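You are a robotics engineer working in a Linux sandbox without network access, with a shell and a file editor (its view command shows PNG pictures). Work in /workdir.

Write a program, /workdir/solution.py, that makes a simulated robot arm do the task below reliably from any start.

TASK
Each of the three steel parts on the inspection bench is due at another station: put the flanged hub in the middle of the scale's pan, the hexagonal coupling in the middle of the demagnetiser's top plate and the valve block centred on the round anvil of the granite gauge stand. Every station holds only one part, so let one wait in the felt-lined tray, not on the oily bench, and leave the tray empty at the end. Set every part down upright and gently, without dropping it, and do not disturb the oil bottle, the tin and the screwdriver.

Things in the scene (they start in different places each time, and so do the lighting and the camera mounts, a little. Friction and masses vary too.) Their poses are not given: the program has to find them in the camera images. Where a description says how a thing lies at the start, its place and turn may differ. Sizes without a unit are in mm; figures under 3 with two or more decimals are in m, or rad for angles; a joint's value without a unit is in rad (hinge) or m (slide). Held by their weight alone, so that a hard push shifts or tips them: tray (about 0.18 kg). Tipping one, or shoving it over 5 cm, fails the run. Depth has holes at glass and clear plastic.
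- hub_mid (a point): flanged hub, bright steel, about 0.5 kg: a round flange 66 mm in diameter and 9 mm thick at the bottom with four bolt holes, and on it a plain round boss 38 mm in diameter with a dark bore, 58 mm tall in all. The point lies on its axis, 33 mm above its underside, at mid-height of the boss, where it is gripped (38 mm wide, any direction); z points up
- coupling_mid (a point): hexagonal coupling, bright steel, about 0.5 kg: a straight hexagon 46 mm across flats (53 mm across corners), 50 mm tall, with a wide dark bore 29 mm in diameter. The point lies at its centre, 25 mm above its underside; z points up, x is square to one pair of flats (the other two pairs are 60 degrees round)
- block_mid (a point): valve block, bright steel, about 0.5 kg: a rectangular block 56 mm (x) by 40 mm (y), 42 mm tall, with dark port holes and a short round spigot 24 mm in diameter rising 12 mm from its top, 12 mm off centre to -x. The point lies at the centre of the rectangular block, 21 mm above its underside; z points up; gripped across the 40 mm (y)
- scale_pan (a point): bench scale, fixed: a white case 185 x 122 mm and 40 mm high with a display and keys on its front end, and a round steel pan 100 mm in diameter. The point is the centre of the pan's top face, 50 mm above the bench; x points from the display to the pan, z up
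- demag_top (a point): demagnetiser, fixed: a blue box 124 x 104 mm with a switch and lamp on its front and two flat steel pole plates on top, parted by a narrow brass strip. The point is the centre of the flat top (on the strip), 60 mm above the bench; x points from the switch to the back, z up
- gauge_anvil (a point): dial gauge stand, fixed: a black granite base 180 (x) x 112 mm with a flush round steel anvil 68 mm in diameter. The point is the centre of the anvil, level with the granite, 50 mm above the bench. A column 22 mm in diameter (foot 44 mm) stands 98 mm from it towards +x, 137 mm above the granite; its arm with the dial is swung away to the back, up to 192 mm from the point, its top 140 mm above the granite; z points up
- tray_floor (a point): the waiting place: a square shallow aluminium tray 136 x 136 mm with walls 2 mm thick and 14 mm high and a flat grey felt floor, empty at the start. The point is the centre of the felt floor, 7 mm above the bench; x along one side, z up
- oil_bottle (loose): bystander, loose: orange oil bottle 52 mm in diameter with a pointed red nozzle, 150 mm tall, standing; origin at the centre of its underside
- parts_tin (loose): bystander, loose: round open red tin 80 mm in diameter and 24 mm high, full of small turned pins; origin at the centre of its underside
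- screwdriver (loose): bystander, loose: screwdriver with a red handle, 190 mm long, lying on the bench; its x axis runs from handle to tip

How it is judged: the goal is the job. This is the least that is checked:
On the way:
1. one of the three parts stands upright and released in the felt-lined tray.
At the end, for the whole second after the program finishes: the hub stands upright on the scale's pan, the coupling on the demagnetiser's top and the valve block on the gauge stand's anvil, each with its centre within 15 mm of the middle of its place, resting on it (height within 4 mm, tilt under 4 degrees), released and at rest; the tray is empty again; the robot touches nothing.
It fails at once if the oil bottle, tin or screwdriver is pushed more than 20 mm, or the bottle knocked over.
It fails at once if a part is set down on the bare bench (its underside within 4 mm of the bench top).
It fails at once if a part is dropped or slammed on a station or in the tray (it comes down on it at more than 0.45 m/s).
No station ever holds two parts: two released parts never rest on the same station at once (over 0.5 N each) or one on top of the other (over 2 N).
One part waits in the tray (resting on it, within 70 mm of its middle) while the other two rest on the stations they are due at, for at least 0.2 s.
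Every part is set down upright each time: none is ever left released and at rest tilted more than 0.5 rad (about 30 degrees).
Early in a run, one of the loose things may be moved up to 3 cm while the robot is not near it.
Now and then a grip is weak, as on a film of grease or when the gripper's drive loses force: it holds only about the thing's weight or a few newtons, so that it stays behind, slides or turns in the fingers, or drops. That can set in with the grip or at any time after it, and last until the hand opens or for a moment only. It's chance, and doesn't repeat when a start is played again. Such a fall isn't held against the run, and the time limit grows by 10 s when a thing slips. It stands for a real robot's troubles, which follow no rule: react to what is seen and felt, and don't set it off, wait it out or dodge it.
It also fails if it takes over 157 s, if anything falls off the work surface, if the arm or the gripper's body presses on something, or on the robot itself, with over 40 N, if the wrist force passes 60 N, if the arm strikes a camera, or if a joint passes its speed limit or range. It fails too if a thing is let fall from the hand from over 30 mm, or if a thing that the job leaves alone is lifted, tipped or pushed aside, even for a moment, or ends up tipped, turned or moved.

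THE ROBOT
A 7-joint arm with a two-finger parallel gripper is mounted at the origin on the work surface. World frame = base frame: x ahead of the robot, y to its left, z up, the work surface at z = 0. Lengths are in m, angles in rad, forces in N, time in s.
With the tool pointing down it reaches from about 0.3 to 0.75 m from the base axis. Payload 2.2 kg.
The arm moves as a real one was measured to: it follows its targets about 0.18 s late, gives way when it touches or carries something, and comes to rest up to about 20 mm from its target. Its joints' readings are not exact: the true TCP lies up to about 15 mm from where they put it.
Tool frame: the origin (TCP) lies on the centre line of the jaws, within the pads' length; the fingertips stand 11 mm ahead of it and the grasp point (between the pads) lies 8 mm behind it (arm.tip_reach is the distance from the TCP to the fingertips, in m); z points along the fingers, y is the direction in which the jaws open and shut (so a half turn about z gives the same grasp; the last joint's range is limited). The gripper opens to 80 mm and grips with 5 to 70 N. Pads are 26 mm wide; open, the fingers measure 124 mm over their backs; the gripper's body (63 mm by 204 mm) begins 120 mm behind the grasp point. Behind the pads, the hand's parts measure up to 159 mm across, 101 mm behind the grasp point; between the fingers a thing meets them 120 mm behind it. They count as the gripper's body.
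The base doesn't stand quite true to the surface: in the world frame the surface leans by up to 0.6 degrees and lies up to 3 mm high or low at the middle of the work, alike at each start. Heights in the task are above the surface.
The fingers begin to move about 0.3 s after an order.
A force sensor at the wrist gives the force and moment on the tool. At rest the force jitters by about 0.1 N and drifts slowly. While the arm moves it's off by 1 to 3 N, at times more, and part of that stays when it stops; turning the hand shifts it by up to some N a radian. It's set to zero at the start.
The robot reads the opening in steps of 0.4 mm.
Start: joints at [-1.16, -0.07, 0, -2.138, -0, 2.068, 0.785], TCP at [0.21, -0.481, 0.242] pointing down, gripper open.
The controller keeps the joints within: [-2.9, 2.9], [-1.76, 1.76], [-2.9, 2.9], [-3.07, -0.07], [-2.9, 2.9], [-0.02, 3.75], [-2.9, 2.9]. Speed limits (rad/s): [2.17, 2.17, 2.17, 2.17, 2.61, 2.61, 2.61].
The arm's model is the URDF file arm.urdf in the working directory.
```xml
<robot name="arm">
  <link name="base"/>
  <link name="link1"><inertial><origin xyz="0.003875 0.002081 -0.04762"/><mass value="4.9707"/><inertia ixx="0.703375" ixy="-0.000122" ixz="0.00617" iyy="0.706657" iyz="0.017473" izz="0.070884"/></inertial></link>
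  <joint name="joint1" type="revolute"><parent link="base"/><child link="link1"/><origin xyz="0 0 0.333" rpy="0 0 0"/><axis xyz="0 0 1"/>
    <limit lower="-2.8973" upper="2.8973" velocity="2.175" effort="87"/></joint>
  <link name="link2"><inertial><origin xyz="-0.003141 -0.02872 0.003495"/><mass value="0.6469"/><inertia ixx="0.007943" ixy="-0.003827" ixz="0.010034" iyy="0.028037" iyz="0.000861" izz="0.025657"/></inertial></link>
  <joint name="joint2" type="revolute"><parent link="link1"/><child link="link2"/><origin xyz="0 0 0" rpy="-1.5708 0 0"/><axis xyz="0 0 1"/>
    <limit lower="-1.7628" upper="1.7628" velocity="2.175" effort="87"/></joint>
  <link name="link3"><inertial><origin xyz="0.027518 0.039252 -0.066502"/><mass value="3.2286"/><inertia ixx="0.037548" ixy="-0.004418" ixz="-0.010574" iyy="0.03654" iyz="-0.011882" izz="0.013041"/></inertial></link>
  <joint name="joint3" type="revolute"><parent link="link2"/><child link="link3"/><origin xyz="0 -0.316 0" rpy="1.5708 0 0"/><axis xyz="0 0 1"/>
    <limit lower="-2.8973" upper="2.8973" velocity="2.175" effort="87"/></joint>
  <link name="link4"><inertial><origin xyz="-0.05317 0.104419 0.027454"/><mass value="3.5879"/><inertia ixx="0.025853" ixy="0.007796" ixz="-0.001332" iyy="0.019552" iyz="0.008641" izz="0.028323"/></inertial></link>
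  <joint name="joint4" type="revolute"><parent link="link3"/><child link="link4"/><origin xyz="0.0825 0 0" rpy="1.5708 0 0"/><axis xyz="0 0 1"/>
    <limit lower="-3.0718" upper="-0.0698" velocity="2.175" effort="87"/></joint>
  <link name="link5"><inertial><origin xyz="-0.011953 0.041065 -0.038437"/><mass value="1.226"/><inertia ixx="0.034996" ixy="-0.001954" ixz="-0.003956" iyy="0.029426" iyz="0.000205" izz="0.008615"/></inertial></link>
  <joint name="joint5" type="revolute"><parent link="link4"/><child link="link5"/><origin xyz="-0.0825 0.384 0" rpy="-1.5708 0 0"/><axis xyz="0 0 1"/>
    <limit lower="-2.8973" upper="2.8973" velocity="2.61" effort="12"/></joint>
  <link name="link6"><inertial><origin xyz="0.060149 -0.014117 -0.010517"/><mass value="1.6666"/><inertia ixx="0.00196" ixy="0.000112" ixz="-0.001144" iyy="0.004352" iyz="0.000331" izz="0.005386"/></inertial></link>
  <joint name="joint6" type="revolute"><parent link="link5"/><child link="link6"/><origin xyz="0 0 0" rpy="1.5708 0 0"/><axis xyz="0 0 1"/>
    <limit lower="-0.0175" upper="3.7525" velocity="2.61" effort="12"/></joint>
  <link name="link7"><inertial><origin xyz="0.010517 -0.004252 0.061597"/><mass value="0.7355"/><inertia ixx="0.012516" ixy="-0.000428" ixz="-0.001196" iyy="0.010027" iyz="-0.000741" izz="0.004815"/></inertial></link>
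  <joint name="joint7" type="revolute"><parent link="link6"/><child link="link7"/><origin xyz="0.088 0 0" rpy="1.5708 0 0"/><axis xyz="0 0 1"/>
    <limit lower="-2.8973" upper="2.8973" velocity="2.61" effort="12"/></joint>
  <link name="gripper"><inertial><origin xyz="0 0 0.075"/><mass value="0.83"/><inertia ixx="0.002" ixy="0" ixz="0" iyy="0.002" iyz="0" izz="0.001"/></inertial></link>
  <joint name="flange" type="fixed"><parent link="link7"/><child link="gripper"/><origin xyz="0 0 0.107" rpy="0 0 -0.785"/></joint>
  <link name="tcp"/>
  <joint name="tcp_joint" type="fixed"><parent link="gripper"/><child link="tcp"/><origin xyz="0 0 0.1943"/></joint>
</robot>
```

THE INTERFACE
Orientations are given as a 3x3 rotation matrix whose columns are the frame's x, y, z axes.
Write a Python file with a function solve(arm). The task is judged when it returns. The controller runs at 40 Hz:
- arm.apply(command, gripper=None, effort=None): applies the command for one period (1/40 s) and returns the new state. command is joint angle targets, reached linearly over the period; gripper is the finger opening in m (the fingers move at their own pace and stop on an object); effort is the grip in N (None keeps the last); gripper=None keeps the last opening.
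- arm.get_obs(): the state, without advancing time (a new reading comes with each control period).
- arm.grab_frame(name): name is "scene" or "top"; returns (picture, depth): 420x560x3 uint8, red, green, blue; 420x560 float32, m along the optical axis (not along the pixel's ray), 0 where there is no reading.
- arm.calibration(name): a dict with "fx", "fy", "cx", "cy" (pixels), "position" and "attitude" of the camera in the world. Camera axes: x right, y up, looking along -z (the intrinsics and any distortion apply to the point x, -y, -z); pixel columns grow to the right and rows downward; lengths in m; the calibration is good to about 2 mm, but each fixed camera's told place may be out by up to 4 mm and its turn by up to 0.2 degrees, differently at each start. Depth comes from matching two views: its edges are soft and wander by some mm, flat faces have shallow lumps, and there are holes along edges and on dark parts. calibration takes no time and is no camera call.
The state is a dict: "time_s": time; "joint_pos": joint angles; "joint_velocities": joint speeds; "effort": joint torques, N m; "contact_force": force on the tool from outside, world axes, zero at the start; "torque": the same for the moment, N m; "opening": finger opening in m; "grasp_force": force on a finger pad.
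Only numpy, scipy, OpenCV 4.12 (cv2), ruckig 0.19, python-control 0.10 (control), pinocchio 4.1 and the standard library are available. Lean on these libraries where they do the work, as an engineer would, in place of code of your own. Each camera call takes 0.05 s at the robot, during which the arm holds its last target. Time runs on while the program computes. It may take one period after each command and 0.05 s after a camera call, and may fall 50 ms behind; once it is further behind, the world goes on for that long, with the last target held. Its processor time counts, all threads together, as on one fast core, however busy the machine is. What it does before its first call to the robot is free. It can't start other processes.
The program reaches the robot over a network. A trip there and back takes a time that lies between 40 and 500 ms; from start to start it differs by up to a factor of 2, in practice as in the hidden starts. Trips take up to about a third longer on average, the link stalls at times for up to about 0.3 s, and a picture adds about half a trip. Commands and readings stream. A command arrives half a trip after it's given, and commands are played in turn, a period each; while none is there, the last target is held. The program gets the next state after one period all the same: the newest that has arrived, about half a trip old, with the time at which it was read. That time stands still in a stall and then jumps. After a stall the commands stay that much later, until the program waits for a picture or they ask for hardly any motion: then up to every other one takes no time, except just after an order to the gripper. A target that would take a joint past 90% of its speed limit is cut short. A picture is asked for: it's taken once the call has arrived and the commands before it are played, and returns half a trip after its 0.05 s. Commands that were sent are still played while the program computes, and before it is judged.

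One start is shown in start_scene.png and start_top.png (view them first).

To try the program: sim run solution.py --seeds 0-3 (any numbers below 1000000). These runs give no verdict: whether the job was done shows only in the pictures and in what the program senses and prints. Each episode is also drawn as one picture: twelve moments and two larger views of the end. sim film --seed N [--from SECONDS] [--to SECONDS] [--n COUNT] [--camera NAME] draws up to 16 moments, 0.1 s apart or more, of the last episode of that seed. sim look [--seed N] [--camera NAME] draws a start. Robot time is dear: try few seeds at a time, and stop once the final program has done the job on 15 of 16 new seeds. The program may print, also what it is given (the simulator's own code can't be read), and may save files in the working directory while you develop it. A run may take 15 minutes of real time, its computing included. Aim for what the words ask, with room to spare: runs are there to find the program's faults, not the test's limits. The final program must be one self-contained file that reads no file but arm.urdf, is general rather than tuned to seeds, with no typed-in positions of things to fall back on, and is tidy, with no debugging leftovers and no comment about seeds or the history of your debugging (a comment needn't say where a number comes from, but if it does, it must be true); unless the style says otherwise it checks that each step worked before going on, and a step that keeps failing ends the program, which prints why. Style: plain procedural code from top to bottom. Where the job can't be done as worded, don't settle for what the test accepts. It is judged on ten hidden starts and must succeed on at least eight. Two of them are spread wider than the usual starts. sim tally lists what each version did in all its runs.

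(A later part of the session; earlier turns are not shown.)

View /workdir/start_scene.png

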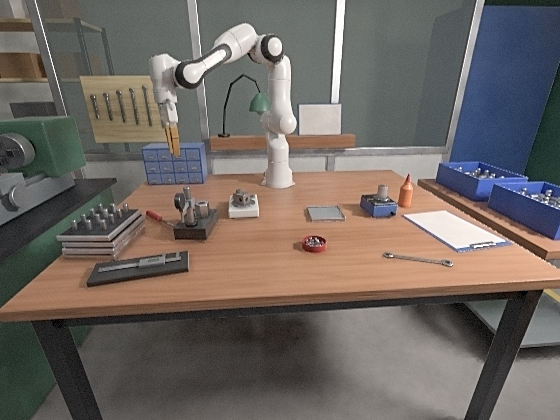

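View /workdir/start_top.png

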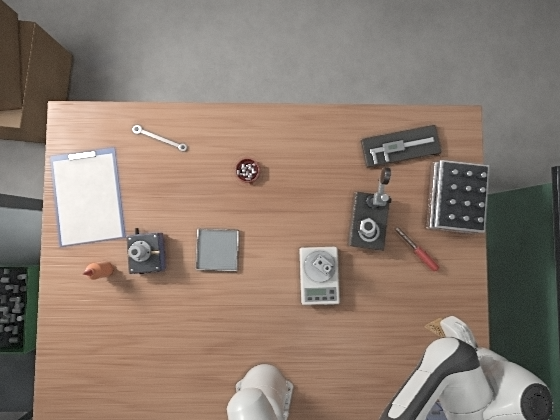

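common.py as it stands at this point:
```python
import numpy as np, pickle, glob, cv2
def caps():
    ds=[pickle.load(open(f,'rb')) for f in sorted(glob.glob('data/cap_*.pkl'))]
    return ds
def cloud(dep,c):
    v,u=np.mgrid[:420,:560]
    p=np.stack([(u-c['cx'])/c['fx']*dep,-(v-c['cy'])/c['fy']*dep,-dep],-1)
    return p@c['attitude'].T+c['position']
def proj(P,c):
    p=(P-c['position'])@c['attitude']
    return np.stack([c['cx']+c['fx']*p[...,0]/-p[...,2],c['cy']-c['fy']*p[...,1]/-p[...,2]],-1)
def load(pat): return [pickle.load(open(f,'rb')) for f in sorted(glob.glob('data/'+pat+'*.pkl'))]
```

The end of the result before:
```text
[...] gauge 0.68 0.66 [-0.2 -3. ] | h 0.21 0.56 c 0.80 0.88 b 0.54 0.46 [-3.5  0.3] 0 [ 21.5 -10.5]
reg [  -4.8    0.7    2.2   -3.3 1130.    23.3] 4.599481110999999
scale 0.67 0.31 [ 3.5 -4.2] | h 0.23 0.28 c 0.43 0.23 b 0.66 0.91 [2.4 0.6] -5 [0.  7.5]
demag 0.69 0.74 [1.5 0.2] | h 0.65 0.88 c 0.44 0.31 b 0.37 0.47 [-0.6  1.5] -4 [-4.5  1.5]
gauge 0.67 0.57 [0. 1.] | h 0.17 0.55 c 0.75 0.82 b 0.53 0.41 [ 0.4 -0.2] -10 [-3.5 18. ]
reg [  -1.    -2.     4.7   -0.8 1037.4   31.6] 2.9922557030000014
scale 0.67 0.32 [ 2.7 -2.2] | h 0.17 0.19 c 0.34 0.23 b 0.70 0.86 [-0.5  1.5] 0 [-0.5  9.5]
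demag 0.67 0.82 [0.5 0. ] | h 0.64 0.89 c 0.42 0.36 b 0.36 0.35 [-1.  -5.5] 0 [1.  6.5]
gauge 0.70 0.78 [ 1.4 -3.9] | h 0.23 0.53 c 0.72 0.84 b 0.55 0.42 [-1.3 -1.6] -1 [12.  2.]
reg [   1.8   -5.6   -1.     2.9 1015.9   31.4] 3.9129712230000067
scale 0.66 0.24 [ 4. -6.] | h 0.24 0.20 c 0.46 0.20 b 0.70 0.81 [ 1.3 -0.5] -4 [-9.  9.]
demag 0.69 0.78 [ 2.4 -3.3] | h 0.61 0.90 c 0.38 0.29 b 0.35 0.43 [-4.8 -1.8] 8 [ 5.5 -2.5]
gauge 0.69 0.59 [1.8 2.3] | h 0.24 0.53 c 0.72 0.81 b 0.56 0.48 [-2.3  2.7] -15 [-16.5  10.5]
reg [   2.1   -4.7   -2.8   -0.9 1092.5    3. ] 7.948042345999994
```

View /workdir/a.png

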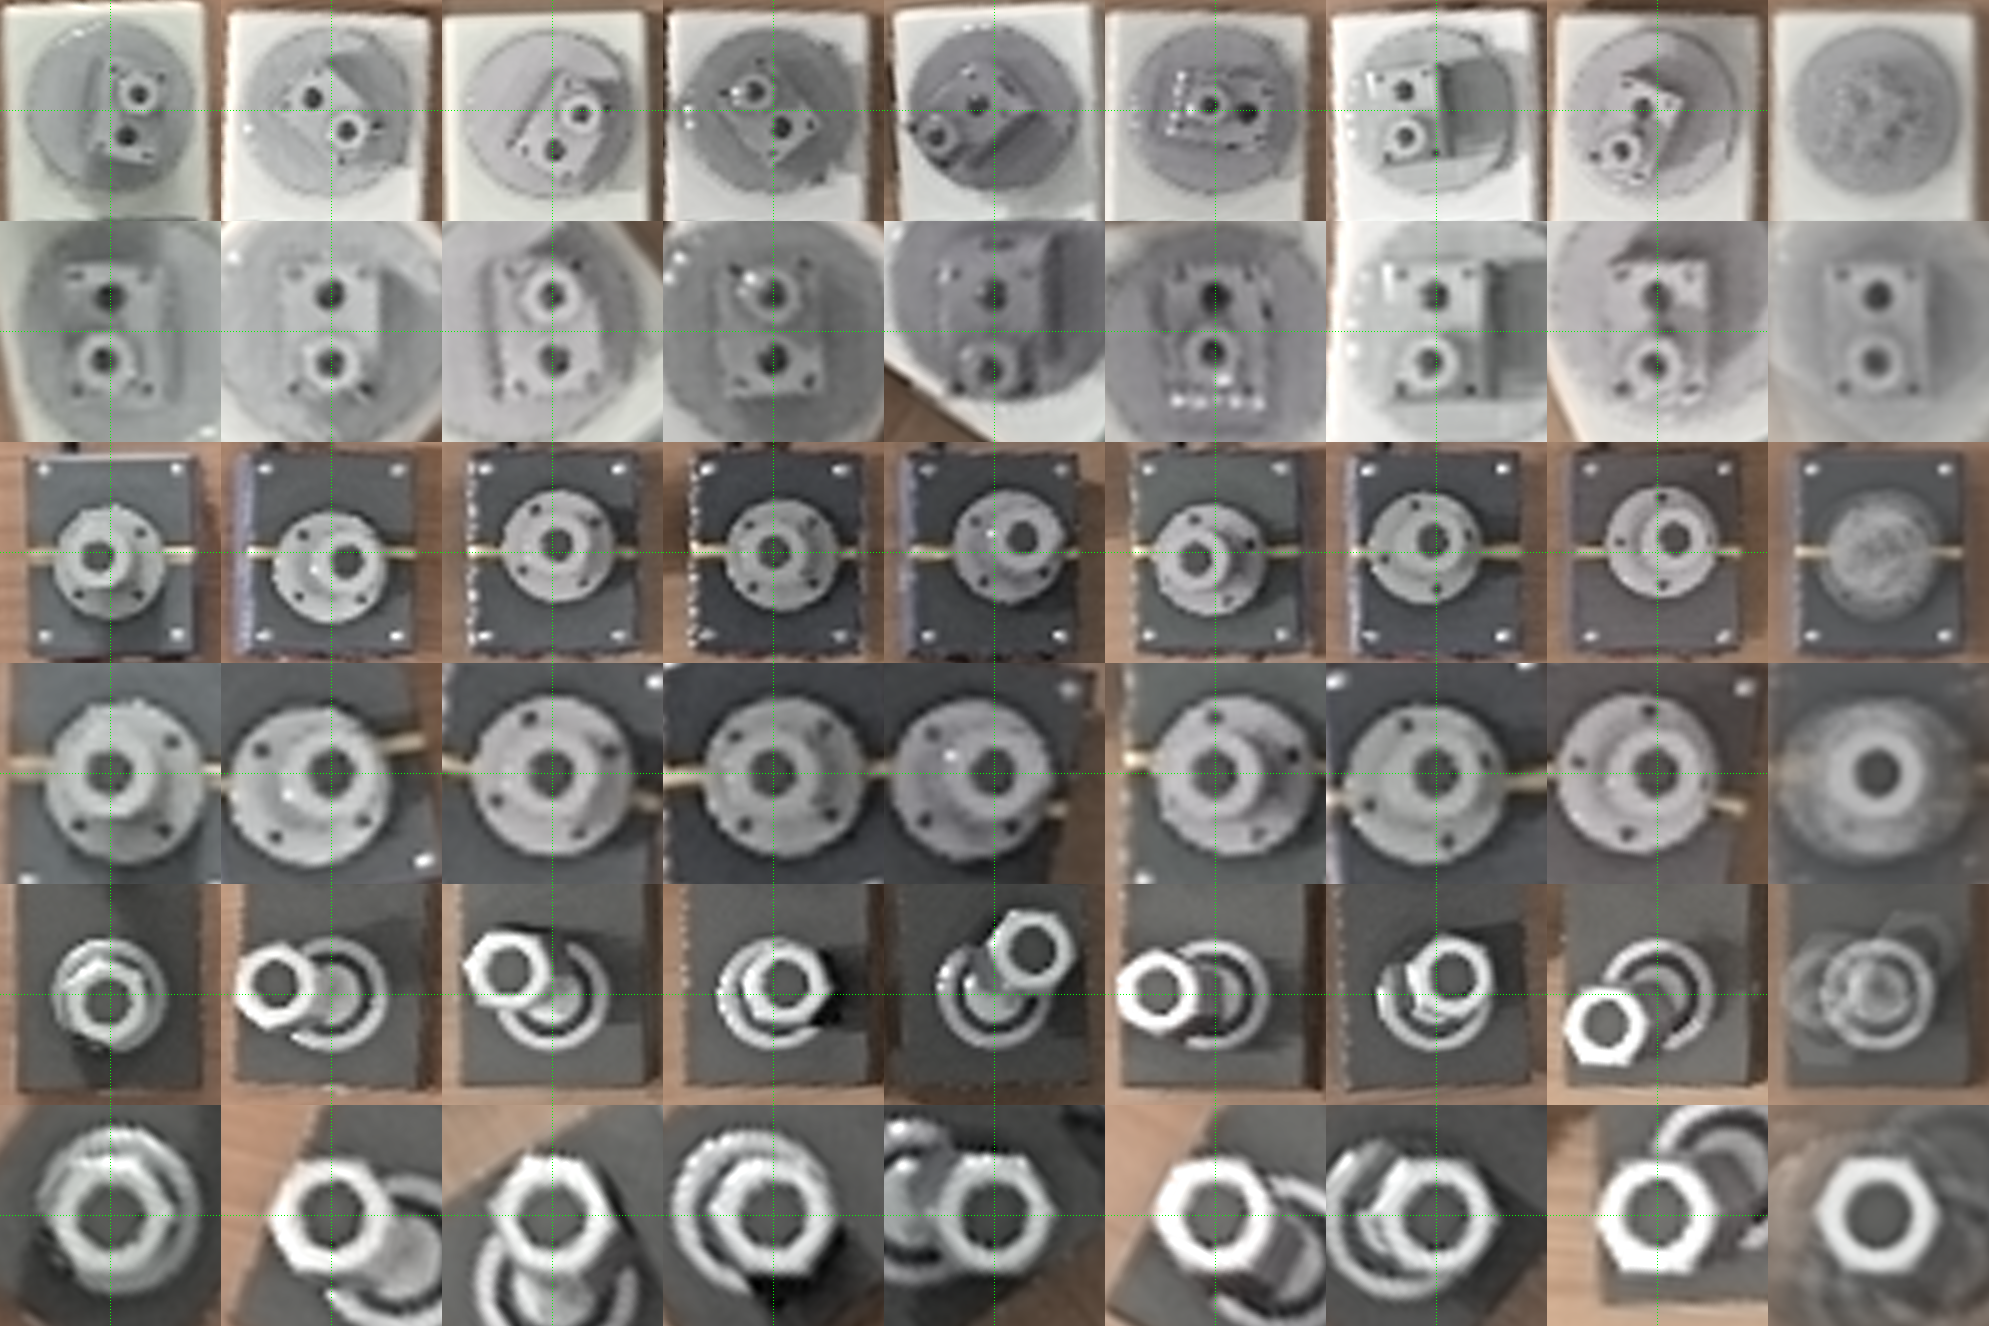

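```bash
cd /workdir; cat > solution.py <<'E'
"""Move the hub, the coupling and the valve block to their stations, by way of the tray.

The top camera finds the places and the parts. The scene camera, registered to the top camera,
sees where the hand really is, which corrects the joint readings. The wrist force and the finger
opening supervise every grip and set-down, and the bench is looked at afresh after each move.
"""
import cv2
import numpy as np
import pinocchio as pin
import ruckig
from scipy import ndimage, optimize

cv2.setNumThreads(1)

PERIOD = 1 / 40
MODEL = pin.buildModelFromUrdf("arm.urdf")
DATA = MODEL.createData()
TCP = MODEL.getFrameId("tcp")
MOVED_JOINTS = [0, 1, 3, 4, 5, 6]  # joint 3 stays at zero, which keeps the elbow up

OPEN = 0.08
GRIP_FORCE = 50.0
TIP = 0.011  # from the TCP to the fingertips
HOVER = 0.22  # TCP height at which the fingers clear everything on the bench
LOOK_X = 0.30  # with the TCP this far back the arm hides no station from the top camera
HAND_FACE, HAND_MIDDLE, HAND_BOTTOM = 0.019, 0.0, -0.128  # the gripper's body in the tool frame
CENTRED = 0.007  # a part further than this from the middle of its station is set down again
MAX_FAILURES = 4


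# ---------------------------------------------------------------- shapes

def turn(yaw):
    return np.array([[np.cos(yaw), -np.sin(yaw)], [np.sin(yaw), np.cos(yaw)]])


def box(length, width):
    return lambda p: (abs(p) - (length / 2, width / 2)).max(-1)


def disc(diameter):
    return lambda p: np.linalg.norm(p, axis=-1) - diameter / 2


def hexagon(across_flats):
    normals = np.array([turn(a)[:, 0] for a in np.radians([0, 60, 120])])
    return lambda p: abs(p @ normals.T).max(-1) - across_flats / 2


def ring_marks(x, y, z, dark, bright, count=24):
    """Pairs of points, the first darker than the second, on two radii across a round edge."""
    angles = np.arange(count) * 2 * np.pi / count
    return np.array([[[x + r * np.cos(a), y + r * np.sin(a), z] for r in (dark, bright)] for a in angles])


def hexagon_marks(z, dark, bright):
    """The same across the six flats of a hexagon."""
    return np.array([[[*(turn(a) @ (r, along)), z] for r in (dark, bright)]
                     for a in np.radians(np.arange(0, 360, 60)) for along in (-0.01, -0.005, 0.005, 0.01)])


def square_grid(xy, half, cell):
    steps = np.arange(-half, half + cell / 2, cell)
    return xy + np.stack(np.meshgrid(steps, steps, indexing="ij"), -1)


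# outline: distance to the body's edge; body: the body's height; top: the height a part stands at;
# middle: where the part belongs, along the body from its centre; marks: edges seen round that point.
PLACES = {
    "scale": dict(outline=box(0.185, 0.122), body=0.040, top=0.050, middle=0.031,
                  marks=ring_marks(0, 0, 0, 0.048, 0.054, 48)),
    "demagnetiser": dict(outline=box(0.124, 0.104), body=0.060, top=0.060, middle=0.0,
                         marks=np.vstack([ring_marks(x, y, 0, 0.006, 0.001, 8)
                                          for x in (-0.05, 0.05) for y in (-0.04, 0.04)])),
    "gauge stand": dict(outline=box(0.180, 0.112), body=0.050, top=0.050, middle=-0.035,
                        marks=ring_marks(0, 0, 0, 0.037, 0.031, 48)),
    "tray": dict(outline=box(0.136, 0.136), body=0.010, top=0.007),
}
STATIONS = ("scale", "demagnetiser", "gauge stand")

# outline, face: shape and height of the top face; grip: TCP height above the underside;
# width: opening when gripped; grips: hand yaws, relative to the part's, that suit it.
PARTS = {
    "hub": dict(due="scale", outline=disc(0.038), face=0.058, height=0.058, grip=0.030, width=0.038,
                grips=np.radians(np.arange(0, 180, 10)), marks=ring_marks(0, 0, 0.058, 0.006, 0.012)),
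    "coupling": dict(due="demagnetiser", outline=hexagon(0.046), face=0.050, height=0.050, grip=0.023, width=0.046,
                     grips=np.radians([30, 90, 150]),
                     marks=np.vstack([ring_marks(0, 0, 0.050, 0.012, 0.017), hexagon_marks(0.050, 0.0255, 0.0205)])),
    "block": dict(due="gauge stand", outline=box(0.056, 0.040), face=0.042, height=0.054, grip=0.022, width=0.040,
                  grips=np.radians([0]),
                  marks=np.vstack([ring_marks(-0.012, 0, 0.054, 0.003, 0.009, 12),
                                   ring_marks(0.014, 0, 0.042, 0.003, 0.009, 12)])),
}
BENCH_GRID = np.stack(np.meshgrid(np.arange(0.15, 0.88, 0.005), np.arange(-0.7, 0.7, 0.005), indexing="ij"), -1)


# ---------------------------------------------------------------- cameras

def take_view(arm, camera, frames):
    """Average some frames into world points, grey level and warmth (high on the wooden bench)."""
    cal = arm.calibration(camera)
    pictures, depths = zip(*[arm.grab_frame(camera) for _ in range(frames)])
    count = np.count_nonzero(depths, axis=0)
    depth = np.where(count > 0, np.sum(depths, axis=0) / np.maximum(count, 1), np.nan)
    v, u = np.indices(depth.shape)
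    rays = np.stack([(u - cal["cx"]) / cal["fx"], (cal["cy"] - v) / cal["fy"], -np.ones(u.shape)], -1)
    red, green, blue = np.moveaxis(np.mean(pictures, axis=0), -1, 0)
    return dict(cal=cal, points=(rays * depth[..., None]) @ cal["attitude"].T + cal["position"],
                grey=(red + green + blue) / 3, warmth=(red - blue) / (red + blue + 20))


def sample(view, image, points):
    """The image's values where the world points appear in the view."""
    cal = view["cal"]
    p = (points - cal["position"]) @ cal["attitude"]
    pixels = [cal["cy"] + cal["fy"] * p[..., 1] / p[..., 2], cal["cx"] - cal["fx"] * p[..., 0] / p[..., 2]]
    return ndimage.map_coordinates(image, pixels, order=1, cval=np.nan)


def fit_bench(view):
    """The bench top as (a, b, c) in z = a x + b y + c."""
    p = view["points"][::2, ::2].reshape(-1, 3)
    p = p[(p[:, 0] > 0.15) & (p[:, 0] < 0.8) & (abs(p[:, 1]) < 0.5) & (abs(p[:, 2]) < 0.03)]
    basis = np.c_[p[:, :2], np.ones(len(p))]
    plane = np.array([0, 0, np.median(p[:, 2])])
    for band in (0.012, 0.006, 0.005):
        near = abs(basis @ plane - p[:, 2]) < band
        plane = np.linalg.lstsq(basis[near], p[near, 2], rcond=None)[0]
    return plane


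def above(bench, xy, height):
    return np.concatenate([xy, np.expand_dims(xy @ bench[:2] + bench[2] + height, -1)], -1)


def height_of(bench, points):
    return points[..., 2] - points[..., :2] @ bench[:2] - bench[2]


def top_view(arm, bench=None):
    """A view from above, with each pixel's height over the bench and the points that are in the way."""
    view = take_view(arm, "top", 2)
    view["bench"] = fit_bench(view) if bench is None else bench
    height = height_of(view["bench"], view["points"])
    smooth = cv2.medianBlur(np.nan_to_num(height).astype(np.float32), 3)
    view["height"] = np.where(np.isnan(height), smooth, height)
    on_arm = ndimage.binary_dilation(smooth > HOVER - 0.005, iterations=5)
    view["obstacles"] = view["points"][(smooth > 0.012) & (abs(height - smooth) < 0.03) & ~on_arm]
    return view


def register_scene_camera(top, scene):
    """A function that maps the scene camera's points to where the top camera would put them."""
    plane = fit_bench(scene)

    def mapped(points, k):
        spread = (points[..., :2] - (0.5, 0)) @ np.array([[k[2], k[3]], [-k[3], k[2]]])
        return above(top["bench"], points[..., :2] + k[:2] + spread, height_of(plane, points))

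    p, warmth = scene["points"], ndimage.gaussian_filter(scene["warmth"], 0.5)
    keep = ((abs(p[..., 0] - 0.55) < 0.3) & (abs(p[..., 1]) < 0.55) & (abs(height_of(plane, p)) < 0.07)
            & (ndimage.morphological_gradient(warmth, size=5) > 0.08))
    p, warmth = p[keep], warmth[keep]
    seen_by_both = abs(sample(top, top["height"], mapped(p, np.zeros(4))) - height_of(plane, p)) < 0.012
    p, warmth = p[seen_by_both], warmth[seen_by_both]
    reference = ndimage.gaussian_filter(top["warmth"], 1)
    fit = optimize.least_squares(lambda k: sample(top, reference, mapped(p, k)) * k[4] + k[5] - warmth,
                                 [0, 0, 0, 0, 1, 0], loss="soft_l1", f_scale=0.03, ftol=1e-4, max_nfev=25,
                                 x_scale=[0.001, 0.001, 0.003, 0.003, 0.1, 0.02])
    return lambda points: mapped(points, fit.x)


# ---------------------------------------------------------------- finding things

def level_evidence(view, grid, level):
    """+1 where a face lies at this level, -1 where the camera sees past it, 0 where it is hidden."""
    excess = sample(view, view["height"], above(view["bench"], grid, level)) - level
    match = np.exp(-0.5 * (excess / 0.005) ** 2)
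    return np.nan_to_num(np.where(excess < 0, 2 * match - 1, match))


def match_outline(evidence, grid, outline, yaws):
    """Score, centre and yaw of the best fit of an outline with the evidence inside it and none round it."""
    cell = grid[1, 0, 0] - grid[0, 0, 0]
    offsets = square_grid(0, round(0.125 / cell) * cell, cell)
    fits = []
    for yaw in yaws:
        distance = outline(offsets @ turn(yaw))
        inner, whole = distance < 0, distance < 0.0101
        rim = whole & ~inner
        kernel = (inner / inner.sum() - rim / rim.sum())[np.ix_(whole.any(1), whole.any(0))] / 2
        score = cv2.filter2D(np.float32(evidence), -1, np.float32(kernel), borderType=cv2.BORDER_CONSTANT)
        peak = np.unravel_index(score.argmax(), score.shape)
        fits.append((score[peak], grid[peak], yaw))
    return max(fits, key=lambda fit: fit[0])


def match_marks(view, marks, level, xy, yaws):
    """Refine a pose on the picture, whose edges are sharper than the depth's: score, centre and yaw."""
    for half, cell in ((0.010, 0.002), (0.002, 0.0005)):
        centres = square_grid(xy, half, cell).reshape(-1, 2)
        turned = np.array([marks[..., :2] @ turn(yaw).T for yaw in yaws])
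        points = above(view["bench"], centres[:, None, None, None] + turned, level + marks[..., 2])
        grey = sample(view, view["grey"], points) + 10
        score = np.nan_to_num(np.tanh(2 * np.log(grey[..., 1] / grey[..., 0]))).mean(-1)
        i, j = np.unravel_index(score.argmax(), score.shape)
        xy, yaw = centres[i], yaws[j]
        yaws = yaw + np.radians(np.arange(-4, 5))
    return score[i, j], xy, yaw


def taller_end(view, xy, yaw, reach, half, level):
    """The yaw, or its opposite, that points from xy to the taller of the patches at +-reach."""
    patches = [square_grid(xy + side * reach * turn(yaw)[:, 0], half, half / 4) for side in (1, -1)]
    ahead, behind = [np.nanmean(sample(view, view["height"], above(view["bench"], p, level))) for p in patches]
    return yaw if ahead > behind else yaw + np.pi


def find_station(view, name):
    spec = PLACES[name]
    evidence = level_evidence(view, BENCH_GRID, spec["body"])
    score, centre, yaw = match_outline(evidence, BENCH_GRID, spec["outline"], np.radians(np.arange(-90, 90, 7.5)))
    if score < 0.5:
        return None
    if name == "scale":  # towards the pan
        yaw = taller_end(view, centre, yaw, 0.05, 0.03, spec["top"])
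    if name == "gauge stand":  # towards the column and its arm
        yaw = taller_end(view, centre, yaw, 0.11, 0.04, 0.16)
    middle = centre + spec["middle"] * turn(yaw)[:, 0]
    _, middle, _ = match_marks(view, spec["marks"], spec["top"], middle, yaw + np.radians([0, -4, 4]))
    return dict(centre=centre, yaw=yaw, middle=middle)


def find_tray(view, grid):
    """The tray is a low square that is grey where the bench is not."""
    spec = PLACES["tray"]
    points = above(view["bench"], grid, spec["body"])
    height = sample(view, view["height"], points)
    grey = sample(view, view["warmth"], points) < np.nanmedian(view["warmth"][abs(view["height"]) < 0.004]) / 2
    evidence = np.where(grey & (height > 0.001), 1.0, -1.0) * (height < 0.025)
    score, centre, yaw = match_outline(evidence, grid, spec["outline"], np.radians(np.arange(-45, 45, 7.5)))
    return dict(centre=centre, yaw=yaw, middle=centre) if score > 0.55 else None


def match_part(view, name, grid, level):
    """The best fit of a part standing upright at this level: None unless depth and picture both show it."""
    spec = PARTS[name]
    evidence = level_evidence(view, grid, level + spec["face"])
    yaws = np.radians(np.arange(0, 180, 10)) if name == "block" else [0.0]
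    shape_score, xy, yaw = match_outline(evidence, grid, spec["outline"], yaws)
    if shape_score < 0.35:
        return None
    if name == "block":  # its x axis points away from the spigot
        yaws = taller_end(view, xy, yaw, 0.012, 0.006, level + 0.048) + np.pi + np.radians(np.arange(-15, 16, 5))
    if name == "coupling":
        yaws = np.radians(np.arange(0, 60, 6))
    marks_score, xy, yaw = match_marks(view, spec["marks"], level, xy, yaws)
    if marks_score < 0.6:
        return None
    return dict(name=name, xy=xy, yaw=yaw, level=level, score=shape_score + marks_score)


def find_parts(view, places):
    """Each upright part's pose and the place it stands on."""
    fits = []
    for place, pose in places.items():
        grid = square_grid(pose["middle"], 0.09, 0.002)
        for name in PARTS:
            fit = match_part(view, name, grid, PLACES[place]["top"])
            if fit and PLACES[place]["outline"]((fit["xy"] - pose["centre"]) @ turn(pose["yaw"])) < 0:
                fits.append(dict(fit, on=place))
    parts = {}
    for fit in sorted(fits, key=lambda fit: -fit["score"]):
        if fit["name"] not in parts and all(np.linalg.norm(fit["xy"] - p["xy"]) > 0.03 for p in parts.values()):
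            parts[fit["name"]] = fit
    for name in PARTS:
        if name not in parts:
            fit = match_part(view, name, BENCH_GRID, 0.0)
            if fit:
                parts[name] = dict(fit, on="bench")
    return parts


# ---------------------------------------------------------------- kinematics

def tool_attitude(yaw):
    """Fingers down; the jaws open at right angles to the yaw."""
    return pin.rpy.rpyToMatrix(np.pi, 0, yaw)


def forward(q):
    pin.framesForwardKinematics(MODEL, DATA, q)
    return DATA.oMf[TCP].translation.copy(), DATA.oMf[TCP].rotation.copy()


def jacobian(q):
    return pin.computeFrameJacobian(MODEL, DATA, q, TCP, pin.LOCAL_WORLD_ALIGNED)


def pose_error(position, attitude, q):
    p, r = forward(q)
    return np.r_[position - p, pin.log3(attitude @ r.T)]


def inverse(position, attitude, q):
    q = q.copy()
    for _ in range(40):
        error = pose_error(position, attitude, q)
        if abs(error).max() < 1e-5:
            break
        j = jacobian(q)[:, MOVED_JOINTS]
        change = np.linalg.solve(j.T @ j + 1e-5 * np.eye(6), j.T @ error)
        q[MOVED_JOINTS] += change * min(1, 0.3 / abs(change).max())
    return q


def error_basis(q):
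    """How the true TCP shifts with each joint's offset and with a camera's, each scaled by its likely size."""
    return np.c_[0.008 * jacobian(q)[:3], 0.004 * np.eye(3)]


def to_readings(robot, position, yaw):
    """The pose (x, y, z, yaw) the joints must read for the true TCP to be at this position."""
    if not robot["sightings"]:
        return np.r_[position, yaw]
    basis, seen = (np.concatenate(column) for column in zip(*robot["sightings"]))
    offsets = np.linalg.solve(basis.T @ basis + np.eye(basis.shape[1]), basis.T @ seen)
    return np.r_[position - error_basis(inverse(position, tool_attitude(yaw), robot["q"])) @ offsets, yaw]


def sight_hand(robot, register):
    """Measure the gripper's body, which faces the scene camera, against the joint readings."""
    view = take_view(robot["arm"], "scene", 1)
    q = robot["arm"].get_obs()["joint_pos"]
    position, attitude = forward(q)
    x, y, z = ((register(view["points"].reshape(-1, 3)) - position) @ attitude).T
    band = (abs(x - HAND_FACE) < 0.03) & (abs(y) < 0.13) & (abs(z - HAND_BOTTOM + 0.03) < 0.014)
    if band.sum() < 150:
        return False
    face = np.median(x[band & (abs(y) < 0.07)])
    on_face = abs(x - face) < 0.012
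    middle = np.percentile(y[band & on_face], [10, 30, 70, 90]).mean()
    between_fingers = on_face & (abs(y - middle) < 0.028) & (abs(z - HAND_BOTTOM) < 0.03)
    if between_fingers.sum() < 20:
        return False
    error = attitude @ (face - HAND_FACE, middle - HAND_MIDDLE, np.percentile(z[between_fingers], 95) - HAND_BOTTOM)
    print("   hand", np.round(position, 3), np.round(error * 1e3, 1))  # DEV
    if np.linalg.norm(error) > 0.03:
        return False
    robot["sightings"].append((error_basis(q) / 0.002, error / 0.002))
    return True


# ---------------------------------------------------------------- motion

def command(robot, pose, servo=(0, 0, 0)):
    """Send one period's target. Along the servo axes, the error that friction leaves is integrated away."""
    attitude = tool_attitude(pose[3])
    trim = robot["trim"]
    robot["q"] = inverse(pose[:3] + trim[:3], pin.exp3(trim[3:]) @ attitude, robot["q"])
    last_time = robot["obs"]["time_s"]
    obs = robot["arm"].apply(robot["q"], gripper=robot["gripper"], effort=GRIP_FORCE)
    robot.update(obs=obs, pose=np.array(pose), error=pose_error(pose[:3], attitude, obs["joint_pos"]))
    if obs["time_s"] > last_time:
        robot["forces"] = robot["forces"][-4:] + [obs["contact_force"]]
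        if any(servo):
            change = np.r_[servo, 0.5, 0.5, 0.5] * np.clip(robot["error"], -TRIM_LIMIT / 2, TRIM_LIMIT / 2)
            robot["trim"] = np.clip(trim + change * PERIOD * 0.6 / robot["lag"], -TRIM_LIMIT, TRIM_LIMIT)


TRIM_LIMIT = np.array([0.015, 0.015, 0.015, 0.05, 0.05, 0.05])


def force(robot):
    return np.median(robot["forces"], axis=0)


def move(robot, goal, speed, acceleration, servo=(0, 0, 0), stop=None):
    """Move in a straight line. False if stop() ended the move early."""
    plan = ruckig.InputParameter(4)
    plan.current_position, plan.target_position = list(robot["pose"]), list(goal)
    plan.max_velocity = [speed] * 3 + [1.4]
    plan.max_acceleration = [acceleration] * 3 + [4.0]
    plan.max_jerk = [6 * acceleration] * 3 + [24.0]
    plan.synchronization = ruckig.Synchronization.Phase
    path = ruckig.Trajectory(4)
    ruckig.Ruckig(4).calculate(plan, path)
    for t in np.arange(PERIOD, path.duration + PERIOD, PERIOD):
        if not any(servo):
            robot["trim"] = robot["trim"] * 0.95
        command(robot, path.at_time(min(t, path.duration))[0], servo)
        if stop and stop():
            return False
    return True


def hold(robot, seconds, servo=(0, 0, 0), until=None):
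    """Keep the target for so long, or until the condition holds. True if it came to hold."""
    for _ in range(round(seconds / PERIOD)):
        command(robot, robot["pose"], servo)
        if until and until():
            return True
    return False


def at_rest(robot):
    velocity = jacobian(robot["obs"]["joint_pos"]) @ robot["obs"]["joint_velocities"]
    return np.linalg.norm(velocity[:3]) < 0.012 and np.linalg.norm(velocity[3:]) < 0.06


def come_to_rest(robot):
    hold(robot, robot["lag"])
    hold(robot, 1.0, until=lambda: at_rest(robot))


def line_up(robot):
    """Work off the sideways error. False if the arm cannot get there."""
    hold(robot, 2.0, (1, 1, 0), until=lambda: np.linalg.norm(robot["error"][:2]) < 0.0012 and at_rest(robot))
    return np.linalg.norm(robot["error"][:2]) < 0.006


def at_height(pose, z):
    return np.r_[pose[:2], z, pose[3]]


def open_hand(robot):
    robot["gripper"] = OPEN
    return hold(robot, 3.0, until=lambda: robot["obs"]["opening"] > OPEN - 0.004)


def withdraw(robot):
    """Rise clear of everything and step back out of the top camera's way."""
    move(robot, at_height(robot["pose"], max(robot["pose"][2], HOVER + 0.01)), 0.25, 0.8, (1, 1, 0))
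    y = 0.6 * robot["pose"][1]
    move(robot, [LOOK_X, y, HOVER + 0.04, np.arctan2(y, LOOK_X) / 2], 0.45, 1.0)
    hold(robot, 0.2)


# ---------------------------------------------------------------- keeping clear

def others(view, part):
    """The obstacle points that do not belong to this part."""
    points = view["obstacles"]
    on_part = np.linalg.norm(points[:, :2] - part["xy"], axis=1) < 0.043
    return points[~(on_part & (height_of(view["bench"], points) < part["level"] + 0.07))]


def hand_clearance(obstacles, position, yaw):
    """The sideways gap between the obstacles and the open hand as it comes down to this position."""
    rise = obstacles[:, 2] - position[2]
    near = (rise > 0) & (np.linalg.norm(obstacles[:, :2] - position[:2], axis=1) < 0.16)
    rise = rise[near] + 0.015
    half_size = np.c_[np.interp(rise, [0.10, 0.12], [0.016, 0.035]),
                      np.interp(rise, [0.0, 0.03, 0.105, 0.125], [0.05, 0.062, 0.08, 0.104])]
    gaps = (abs((obstacles[near, :2] - position[:2]) @ turn(yaw)) - half_size).max(1)
    return gaps.min(initial=1.0)


def choose_yaw(obstacles, position, yaws, preferred):
    """Of these yaws and their opposites, the one nearest the preferred that leaves the hand room."""
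    azimuth = np.arctan2(position[1], position[0])
    yaws = azimuth + (yaws - azimuth + np.pi / 2) % np.pi - np.pi / 2
    gaps = np.array([hand_clearance(obstacles, position, yaw) for yaw in yaws])
    best = np.argmax(np.minimum(gaps, 0.035) - 0.005 * abs(yaws - preferred))
    print("   yaw %.2f gap %.3f" % (yaws[best], gaps[best]))  # DEV
    return yaws[best] if gaps[best] > 0 else None


def carrying_height(obstacles, start, end, grip):
    """The lowest TCP height at which the part and the hand pass over everything from start to end."""
    line = end[:2] - start[:2]
    along = np.clip((obstacles[:, :2] - start[:2]) @ line / max(line @ line, 1e-9), 0, 1)
    distance = np.linalg.norm(obstacles[:, :2] - start[:2] - along[:, None] * line, axis=1)
    # How far the load reaches below the TCP at that distance from the path, with room for tracking error.
    reach = np.interp(distance, [0.055, 0.08, 0.10, 0.125], [grip, -0.03, -0.10, -0.12])
    return max((obstacles[:, 2] + reach)[distance < 0.14].max(initial=0.0), start[2], end[2]) + 0.03


# ---------------------------------------------------------------- handling

def holding(robot, part):
    return robot["obs"]["opening"] > PARTS[part["name"]]["width"] - 0.008


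def grip_part(robot, part, position, yaw, register):
    """Come down round the part and close on it. Returns what went wrong, or None."""
    spec = PARTS[part["name"]]
    to_camera = robot["arm"].calibration("scene")["position"] - position
    move(robot, np.r_[position[:2], HOVER + 0.01, np.arctan2(to_camera[1], to_camera[0])], 0.45, 1.0)
    hold(robot, 0.4)
    if not (sight_hand(robot, register) or sight_hand(robot, register) or robot["sightings"]):
        return "the scene camera does not show the hand"
    goal = to_readings(robot, position, yaw)
    move(robot, at_height(goal, HOVER), 0.25, 0.8)
    move(robot, at_height(goal, goal[2] - spec["grip"] + spec["height"] + TIP + 0.012), 0.2, 0.6, (1, 1, 0))
    if not line_up(robot):
        return "the arm does not reach the part"
    free = force(robot)

    def blocked():
        return np.linalg.norm(force(robot) - free) > 7

    if not move(robot, goal, 0.05, 0.3, (1, 1, 0), blocked) or hold(robot, robot["lag"], (1, 1, 0), blocked):
        return "the fingers met something on the way down"
    hold(robot, 1.0, (1, 1, 1), until=lambda: abs(robot["error"][2]) < 0.002 or blocked())
    robot["unloaded"] = force(robot)[2]
    robot["gripper"] = 0.0
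    hold(robot, 3.0, until=lambda: robot["obs"]["grasp_force"] > 2 and robot["obs"]["opening"] < spec["width"] + 0.004)
    hold(robot, 0.3)
    print("   grip err", np.round(robot["error"] * 1e3, 1), robot["obs"]["opening"], robot["obs"]["grasp_force"], force(robot) - free)  # DEV
    if abs(robot["obs"]["opening"] - spec["width"]) > 0.004:
        return f"the fingers closed to {robot['obs']['opening'] * 1000:.0f} mm"
    robot["grip_error"] = robot["error"][2]
    return None


def lift_part(robot, part):
    """Raise the part a little and weigh it. Returns what went wrong, or None."""
    move(robot, at_height(robot["pose"], robot["pose"][2] + 0.028), 0.06, 0.3, (1, 1, 0))
    come_to_rest(robot)
    robot["weight"] = robot["unloaded"] - force(robot)[2]
    print("   weight %.2f" % robot["weight"], np.round(robot["error"] * 1e3, 1))  # DEV
    if not holding(robot, part) or robot["weight"] < 2.5:
        return "the part stayed behind"
    return None


def set_down(robot, part, goal):
    """Lower the part until its place bears its weight. Returns what went wrong, or None."""
    line_up(robot)
    carrying = force(robot)[2]

    def landed():
        return force(robot)[2] - carrying > 0.6 * robot["weight"] or not holding(robot, part)

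    for z, speed in ((goal[2] + 0.018, 0.04), (goal[2] - 0.025, 0.015)):
        while robot["pose"][2] > z + 1e-6:
            if not move(robot, at_height(goal, z), speed, 0.3, (1, 1, 0), landed):
                hold(robot, 0.2)
                if not holding(robot, part):
                    return "the part slipped out of the fingers"
                if landed():
                    print("   landed dz %.1f" % ((robot["pose"][2] - robot["error"][2] - goal[2]) * 1e3), np.round(robot["error"] * 1e3, 1), force(robot)[2] - carrying)  # DEV
                    return None
    return "the part found nothing to stand on"


def transfer(robot, view, part, place, middle, register):
    """Take a part to the middle of a place and let go. Returns what went wrong, or None."""
    spec = PARTS[part["name"]]
    obstacles = others(view, part)
    start = above(view["bench"], part["xy"], part["level"] + spec["grip"])
    end = above(view["bench"], middle, PLACES[place]["top"] + spec["grip"])
    start_yaw = choose_yaw(obstacles, start, part["yaw"] + spec["grips"], 0.0)
    if start_yaw is None:
        return "there is no room for the fingers round the part"
    end_yaw = choose_yaw(obstacles, end, start_yaw + np.radians(np.arange(0, 180, 10)), start_yaw)
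    if end_yaw is None:
        return f"there is no room for the fingers on the {place}"

    fault = grip_part(robot, part, start, start_yaw, register) or lift_part(robot, part)
    if fault:
        return fault
    goal = to_readings(robot, end, end_yaw)
    height = carrying_height(obstacles, start, end, spec["grip"]) + goal[2] - end[2] + 0.008
    print("   carry", round(height, 3), np.round((end - goal[:3]) * 1e3, 1))  # DEV

    def lost():
        return not holding(robot, part)

    if not (move(robot, at_height(robot["pose"], height), 0.15, 0.5, (1, 1, 0), lost)
            and move(robot, at_height(goal, height), 0.3, 0.5, stop=lost)):
        return "the part slipped out of the fingers"
    hold(robot, robot["lag"] / 2)
    move(robot, at_height(goal, min(height, goal[2] + 0.05)), 0.12, 0.5, (1, 1, 0), lost)
    return set_down(robot, part, goal)


def next_move(parts, places):
    """The part to move next and where to, or None when the job is done."""
    def free(place, name):
        return all(part["on"] != place for part in parts.values() if part["name"] != name)

    astray = [name for name in PARTS if parts[name]["on"] != PARTS[name]["due"]]
    astray.sort(key=lambda name: (parts[name]["on"] != "bench", parts[name]["on"] == "tray"))
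    for name in astray:
        if free(PARTS[name]["due"], name):
            return name, PARTS[name]["due"]
    if astray:
        return astray[0], "tray"
    for name, part in parts.items():
        if np.linalg.norm(part["xy"] - places[part["on"]]["middle"]) > CENTRED:
            return name, part["on"]
    return None


def solve(arm):
    obs = arm.get_obs()
    position, attitude = forward(obs["joint_pos"])
    robot = dict(arm=arm, obs=obs, q=obs["joint_pos"].copy(), gripper=OPEN, trim=np.zeros(6), sightings=[],
                 pose=np.r_[position, np.arctan2(attitude[1, 0], attitude[0, 0])], forces=[obs["contact_force"]])

    # A picture takes one and a half trips over the network and 0.05 s, and the arm follows 0.18 s late.
    scene = take_view(arm, "scene", 2)
    robot["lag"] = 0.2 + np.clip(((arm.get_obs()["time_s"] - obs["time_s"]) / 2 - 0.02) / 1.3, 0.1, 0.6)
    view = top_view(arm)
    register = register_scene_camera(view, scene)
    places = {name: find_station(view, name) for name in STATIONS}
    places["tray"] = find_tray(view, BENCH_GRID)
    for name, pose in places.items():
        if pose is None:
            print(f"Stopped: cannot find the {name}.")
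            return

    failures = 0
    while failures < MAX_FAILURES:
        parts = find_parts(view, places)
        print("t=%.1f" % arm.get_obs()["time_s"], robot["lag"], [(n, p["on"], round(p["score"], 2), np.round((p["xy"] - places.get(p["on"], dict(middle=0))["middle"]) * 1e3, 1).tolist()) for n, p in parts.items()])  # DEV
        missing = [name for name in PARTS if name not in parts]
        if missing:
            print(f"Stopped: cannot find the {missing[0]}.")
            return
        step = next_move(parts, places)
        if step is None:
            print("Done.")
            return
        name, place = step
        fault = transfer(robot, view, parts[name], place, places[place]["middle"], register)
        if fault:
            print(f"Moving the {name} to the {place} failed: {fault}.")
            failures += 1
        open_hand(robot)
        withdraw(robot)
        view = top_view(arm, view["bench"])
        places["tray"] = find_tray(view, square_grid(places["tray"]["centre"], 0.14, 0.004)) or places["tray"]
    print("Stopped.")
E
cat > wrap.py <<'E'

_solve=solve
def solve(arm):
    import pickle,time,types,traceback
    log=[];shots=[]
    def ap(q,gripper=None,effort=None):
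        o=arm.apply(q,gripper=gripper,effort=effort); log.append((np.array(q),gripper,o)); return o
    def gf(n):
        f=arm.grab_frame(n); shots.append((n,f,arm.get_obs(),len(log))); return f
    a=types.SimpleNamespace(apply=ap,grab_frame=gf,get_obs=arm.get_obs,calibration=arm.calibration,tip_reach=arm.tip_reach)
    name='data/run_%d.pkl'%(time.time_ns()//1000)
    print(name)
    try:_solve(a)
    except Exception: print(traceback.format_exc())
    finally: pickle.dump(dict(log=log,shots=shots,cal={n:arm.calibration(n) for n in('top','scene')}),open(name,'wb'))
E
cat > t2.py <<'E'
from common import caps,load
from solution import *
import time,types,itertools
np.set_printoptions(suppress=True,precision=1,linewidth=150)
def fake(cal,fr,obs=None):
    it={n:itertools.cycle(f) for n,f in fr.items()}
    return types.SimpleNamespace(calibration=lambda n:cal[n],grab_frame=lambda n:next(it[n]),get_obs=lambda:obs)
if __name__=='__main__':
  for d in caps():
    arm=fake(d['cal'],dict(top=d['top'],scene=d['scene'])); t=[time.process_time()]
    sc=take_view(arm,'scene',2); v=top_view(arm);t.append(time.process_time()); reg=register_scene_camera(v,sc);t.append(time.process_time())
    pl={n:find_station(v,n) for n in STATIONS}; pl['tray']=find_tray(v,BENCH_GRID);t.append(time.process_time())
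    ps=find_parts(v,pl);t.append(time.process_time())
    p=np.array([[.5,-.3,.3],[.5,.3,.3]])
    print(np.diff(t)*1e3,(reg(p)-p).ravel()*1e3,[(n,p['on'][:5],round(p['score'],2),round(np.degrees(p['yaw']))) for n,p in ps.items()],[round(p['yaw'],1) for p in pl.values()])
  for d in load('e1'):
    s=d['shots'][0]; arm=fake(d['cal'],dict(top=[s['top']],scene=[s['scene']])); reg=register_scene_camera(top_view(arm),take_view(arm,'scene',1))
    for i in (1,3,4,5,7,8,10):
        s=d['shots'][i]; sight_hand(dict(arm=fake(d['cal'],dict(scene=[s['scene']]),s['obs']),sightings=[]),reg)
    print()
E
OPENBLAS_NUM_THREADS=1 python t2.py
```

```text
[236.5 100.  680.  638.7] [-3.2  5.9  5.5 -2.6  4.4  6.1] [('block', 'scale', np.float64(1.62), 175), ('coupling', 'gauge', np.float64(1.4), 36), ('hub', 'demag', np.float64(1.38), 1)] [np.float64(0.1), np.float64(-0.1), np.float64(0.0), np.float64(0.0)]
[124.1 100.2 668.6 664.1] [-0.1 -1.4 -7.3  0.2  3.5 -8. ] [('coupling', 'gauge', np.float64(1.54), 15), ('block', 'scale', np.float64(1.53), 400), ('hub', 'demag', np.float64(1.47), 4)] [np.float64(-0.1), np.float64(0.1), np.float64(-0.1), np.float64(-0.1)]
[ 79.9 102.7 690.  624.2] [ 0.9 -5.1  2.  -0.6 -1.6  1.2] [('coupling', 'gauge', np.float64(1.57), 58), ('block', 'scale', np.float64(1.49), 509), ('hub', 'demag', np.float64(1.45), 4)] [np.float64(0.0), np.float64(-0.1), np.float64(0.0), np.float64(0.1)]
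[ 74.5 131.  712.  636.2] [ 4.3 -2.7  6.8  2.4 -2.3  4.1] [('coupling', 'gauge', np.float64(1.55), 48), ('block', 'scale', np.float64(1.54), 213), ('hub', 'demag', np.float64(1.48), 4)] [np.float64(-0.1), np.float64(-0.1), np.float64(-0.1), np.float64(0.0)]
[ 70.8  99.9 700.3 567.6] [-5.8 -0.2 -2.6 -4.2  1.7 -1.8] [('coupling', 'gauge', np.float64(1.67), 50), ('hub', 'demag', np.float64(1.46), 4), ('block', 'scale', np.float64(1.46), 304)] [np.float64(0.0), np.float64(-0.1), np.float64(0.0), np.float64(0.1)]
[ 78.6 100.3 700.6 666.6] [ 2.6 -2.7 -3.7  0.1 -1.3 -4.5] [('block', 'scale', np.float64(1.58), 256), ('coupling', 'gauge', np.float64(1.57), 30), ('hub', 'demag', np.float64(1.52), -4)] [np.float64(-0.1), np.float64(-0.1), np.float64(0.0), np.float64(-0.1)]
[ 71.6 118.3 685.4 653.8] [ 3.6 -5.  -1.   1.1 -6.  -1.7] [('block', 'scale', np.float64(1.57), 360), ('coupling', 'gauge', np.float64(1.55), 39), ('hub', 'demag', np.float64(1.52), 0)] [np.float64(-0.1), np.float64(0.1), np.float64(-0.1), np.float64(0.0)]
[ 80.1 110.5 694.6 626.1] [ 3.6 -3.2  2.2  3.2 -4.6  0.2] [('coupling', 'gauge', np.float64(1.52), 5), ('block', 'scale', np.float64(1.5), 336), ('hub', 'demag', np.float64(1.49), 4)] [np.float64(0.0), np.float64(-0.1), np.float64(0.1), np.float64(0.1)]
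   hand [ 0.4 -0.3  0.3] [ 4.6  6.  -5.9]
   hand [ 0.6 -0.1  0.3] [ 3.6  1.9 -5.7]
   hand [0.4 0.  0.2] [ 1.8  3.4 -0.1]
   hand [0.4 0.  0.2] [ 1.6  3.5 -1.3]
   hand [0.6 0.1 0.3] [ 2.5 -1.6 -4.5]
   hand [0.4 0.4 0.3] [ 1.1 -0.7 -3.9]
   hand [ 0.4 -0.   0.2] [1.5 3.  3.2]

   hand [ 0.4 -0.3  0.3] [-5.6  8.2 -2.2]
   hand [ 0.6 -0.1  0.3] [-6.9  6.3 -3.4]
   hand [0.4 0.  0.2] [-8.3  3.8  4.1]
   hand [0.4 0.  0.2] [-8.5  4.3 -9.6]
   hand [0.6 0.1 0.3] [-9.   7.  -1.8]
   hand [0.4 0.4 0.3] [-10.6   2.9  -0.7]
   hand [ 0.4 -0.   0.2] [-7.9  3.7  1.8]
```

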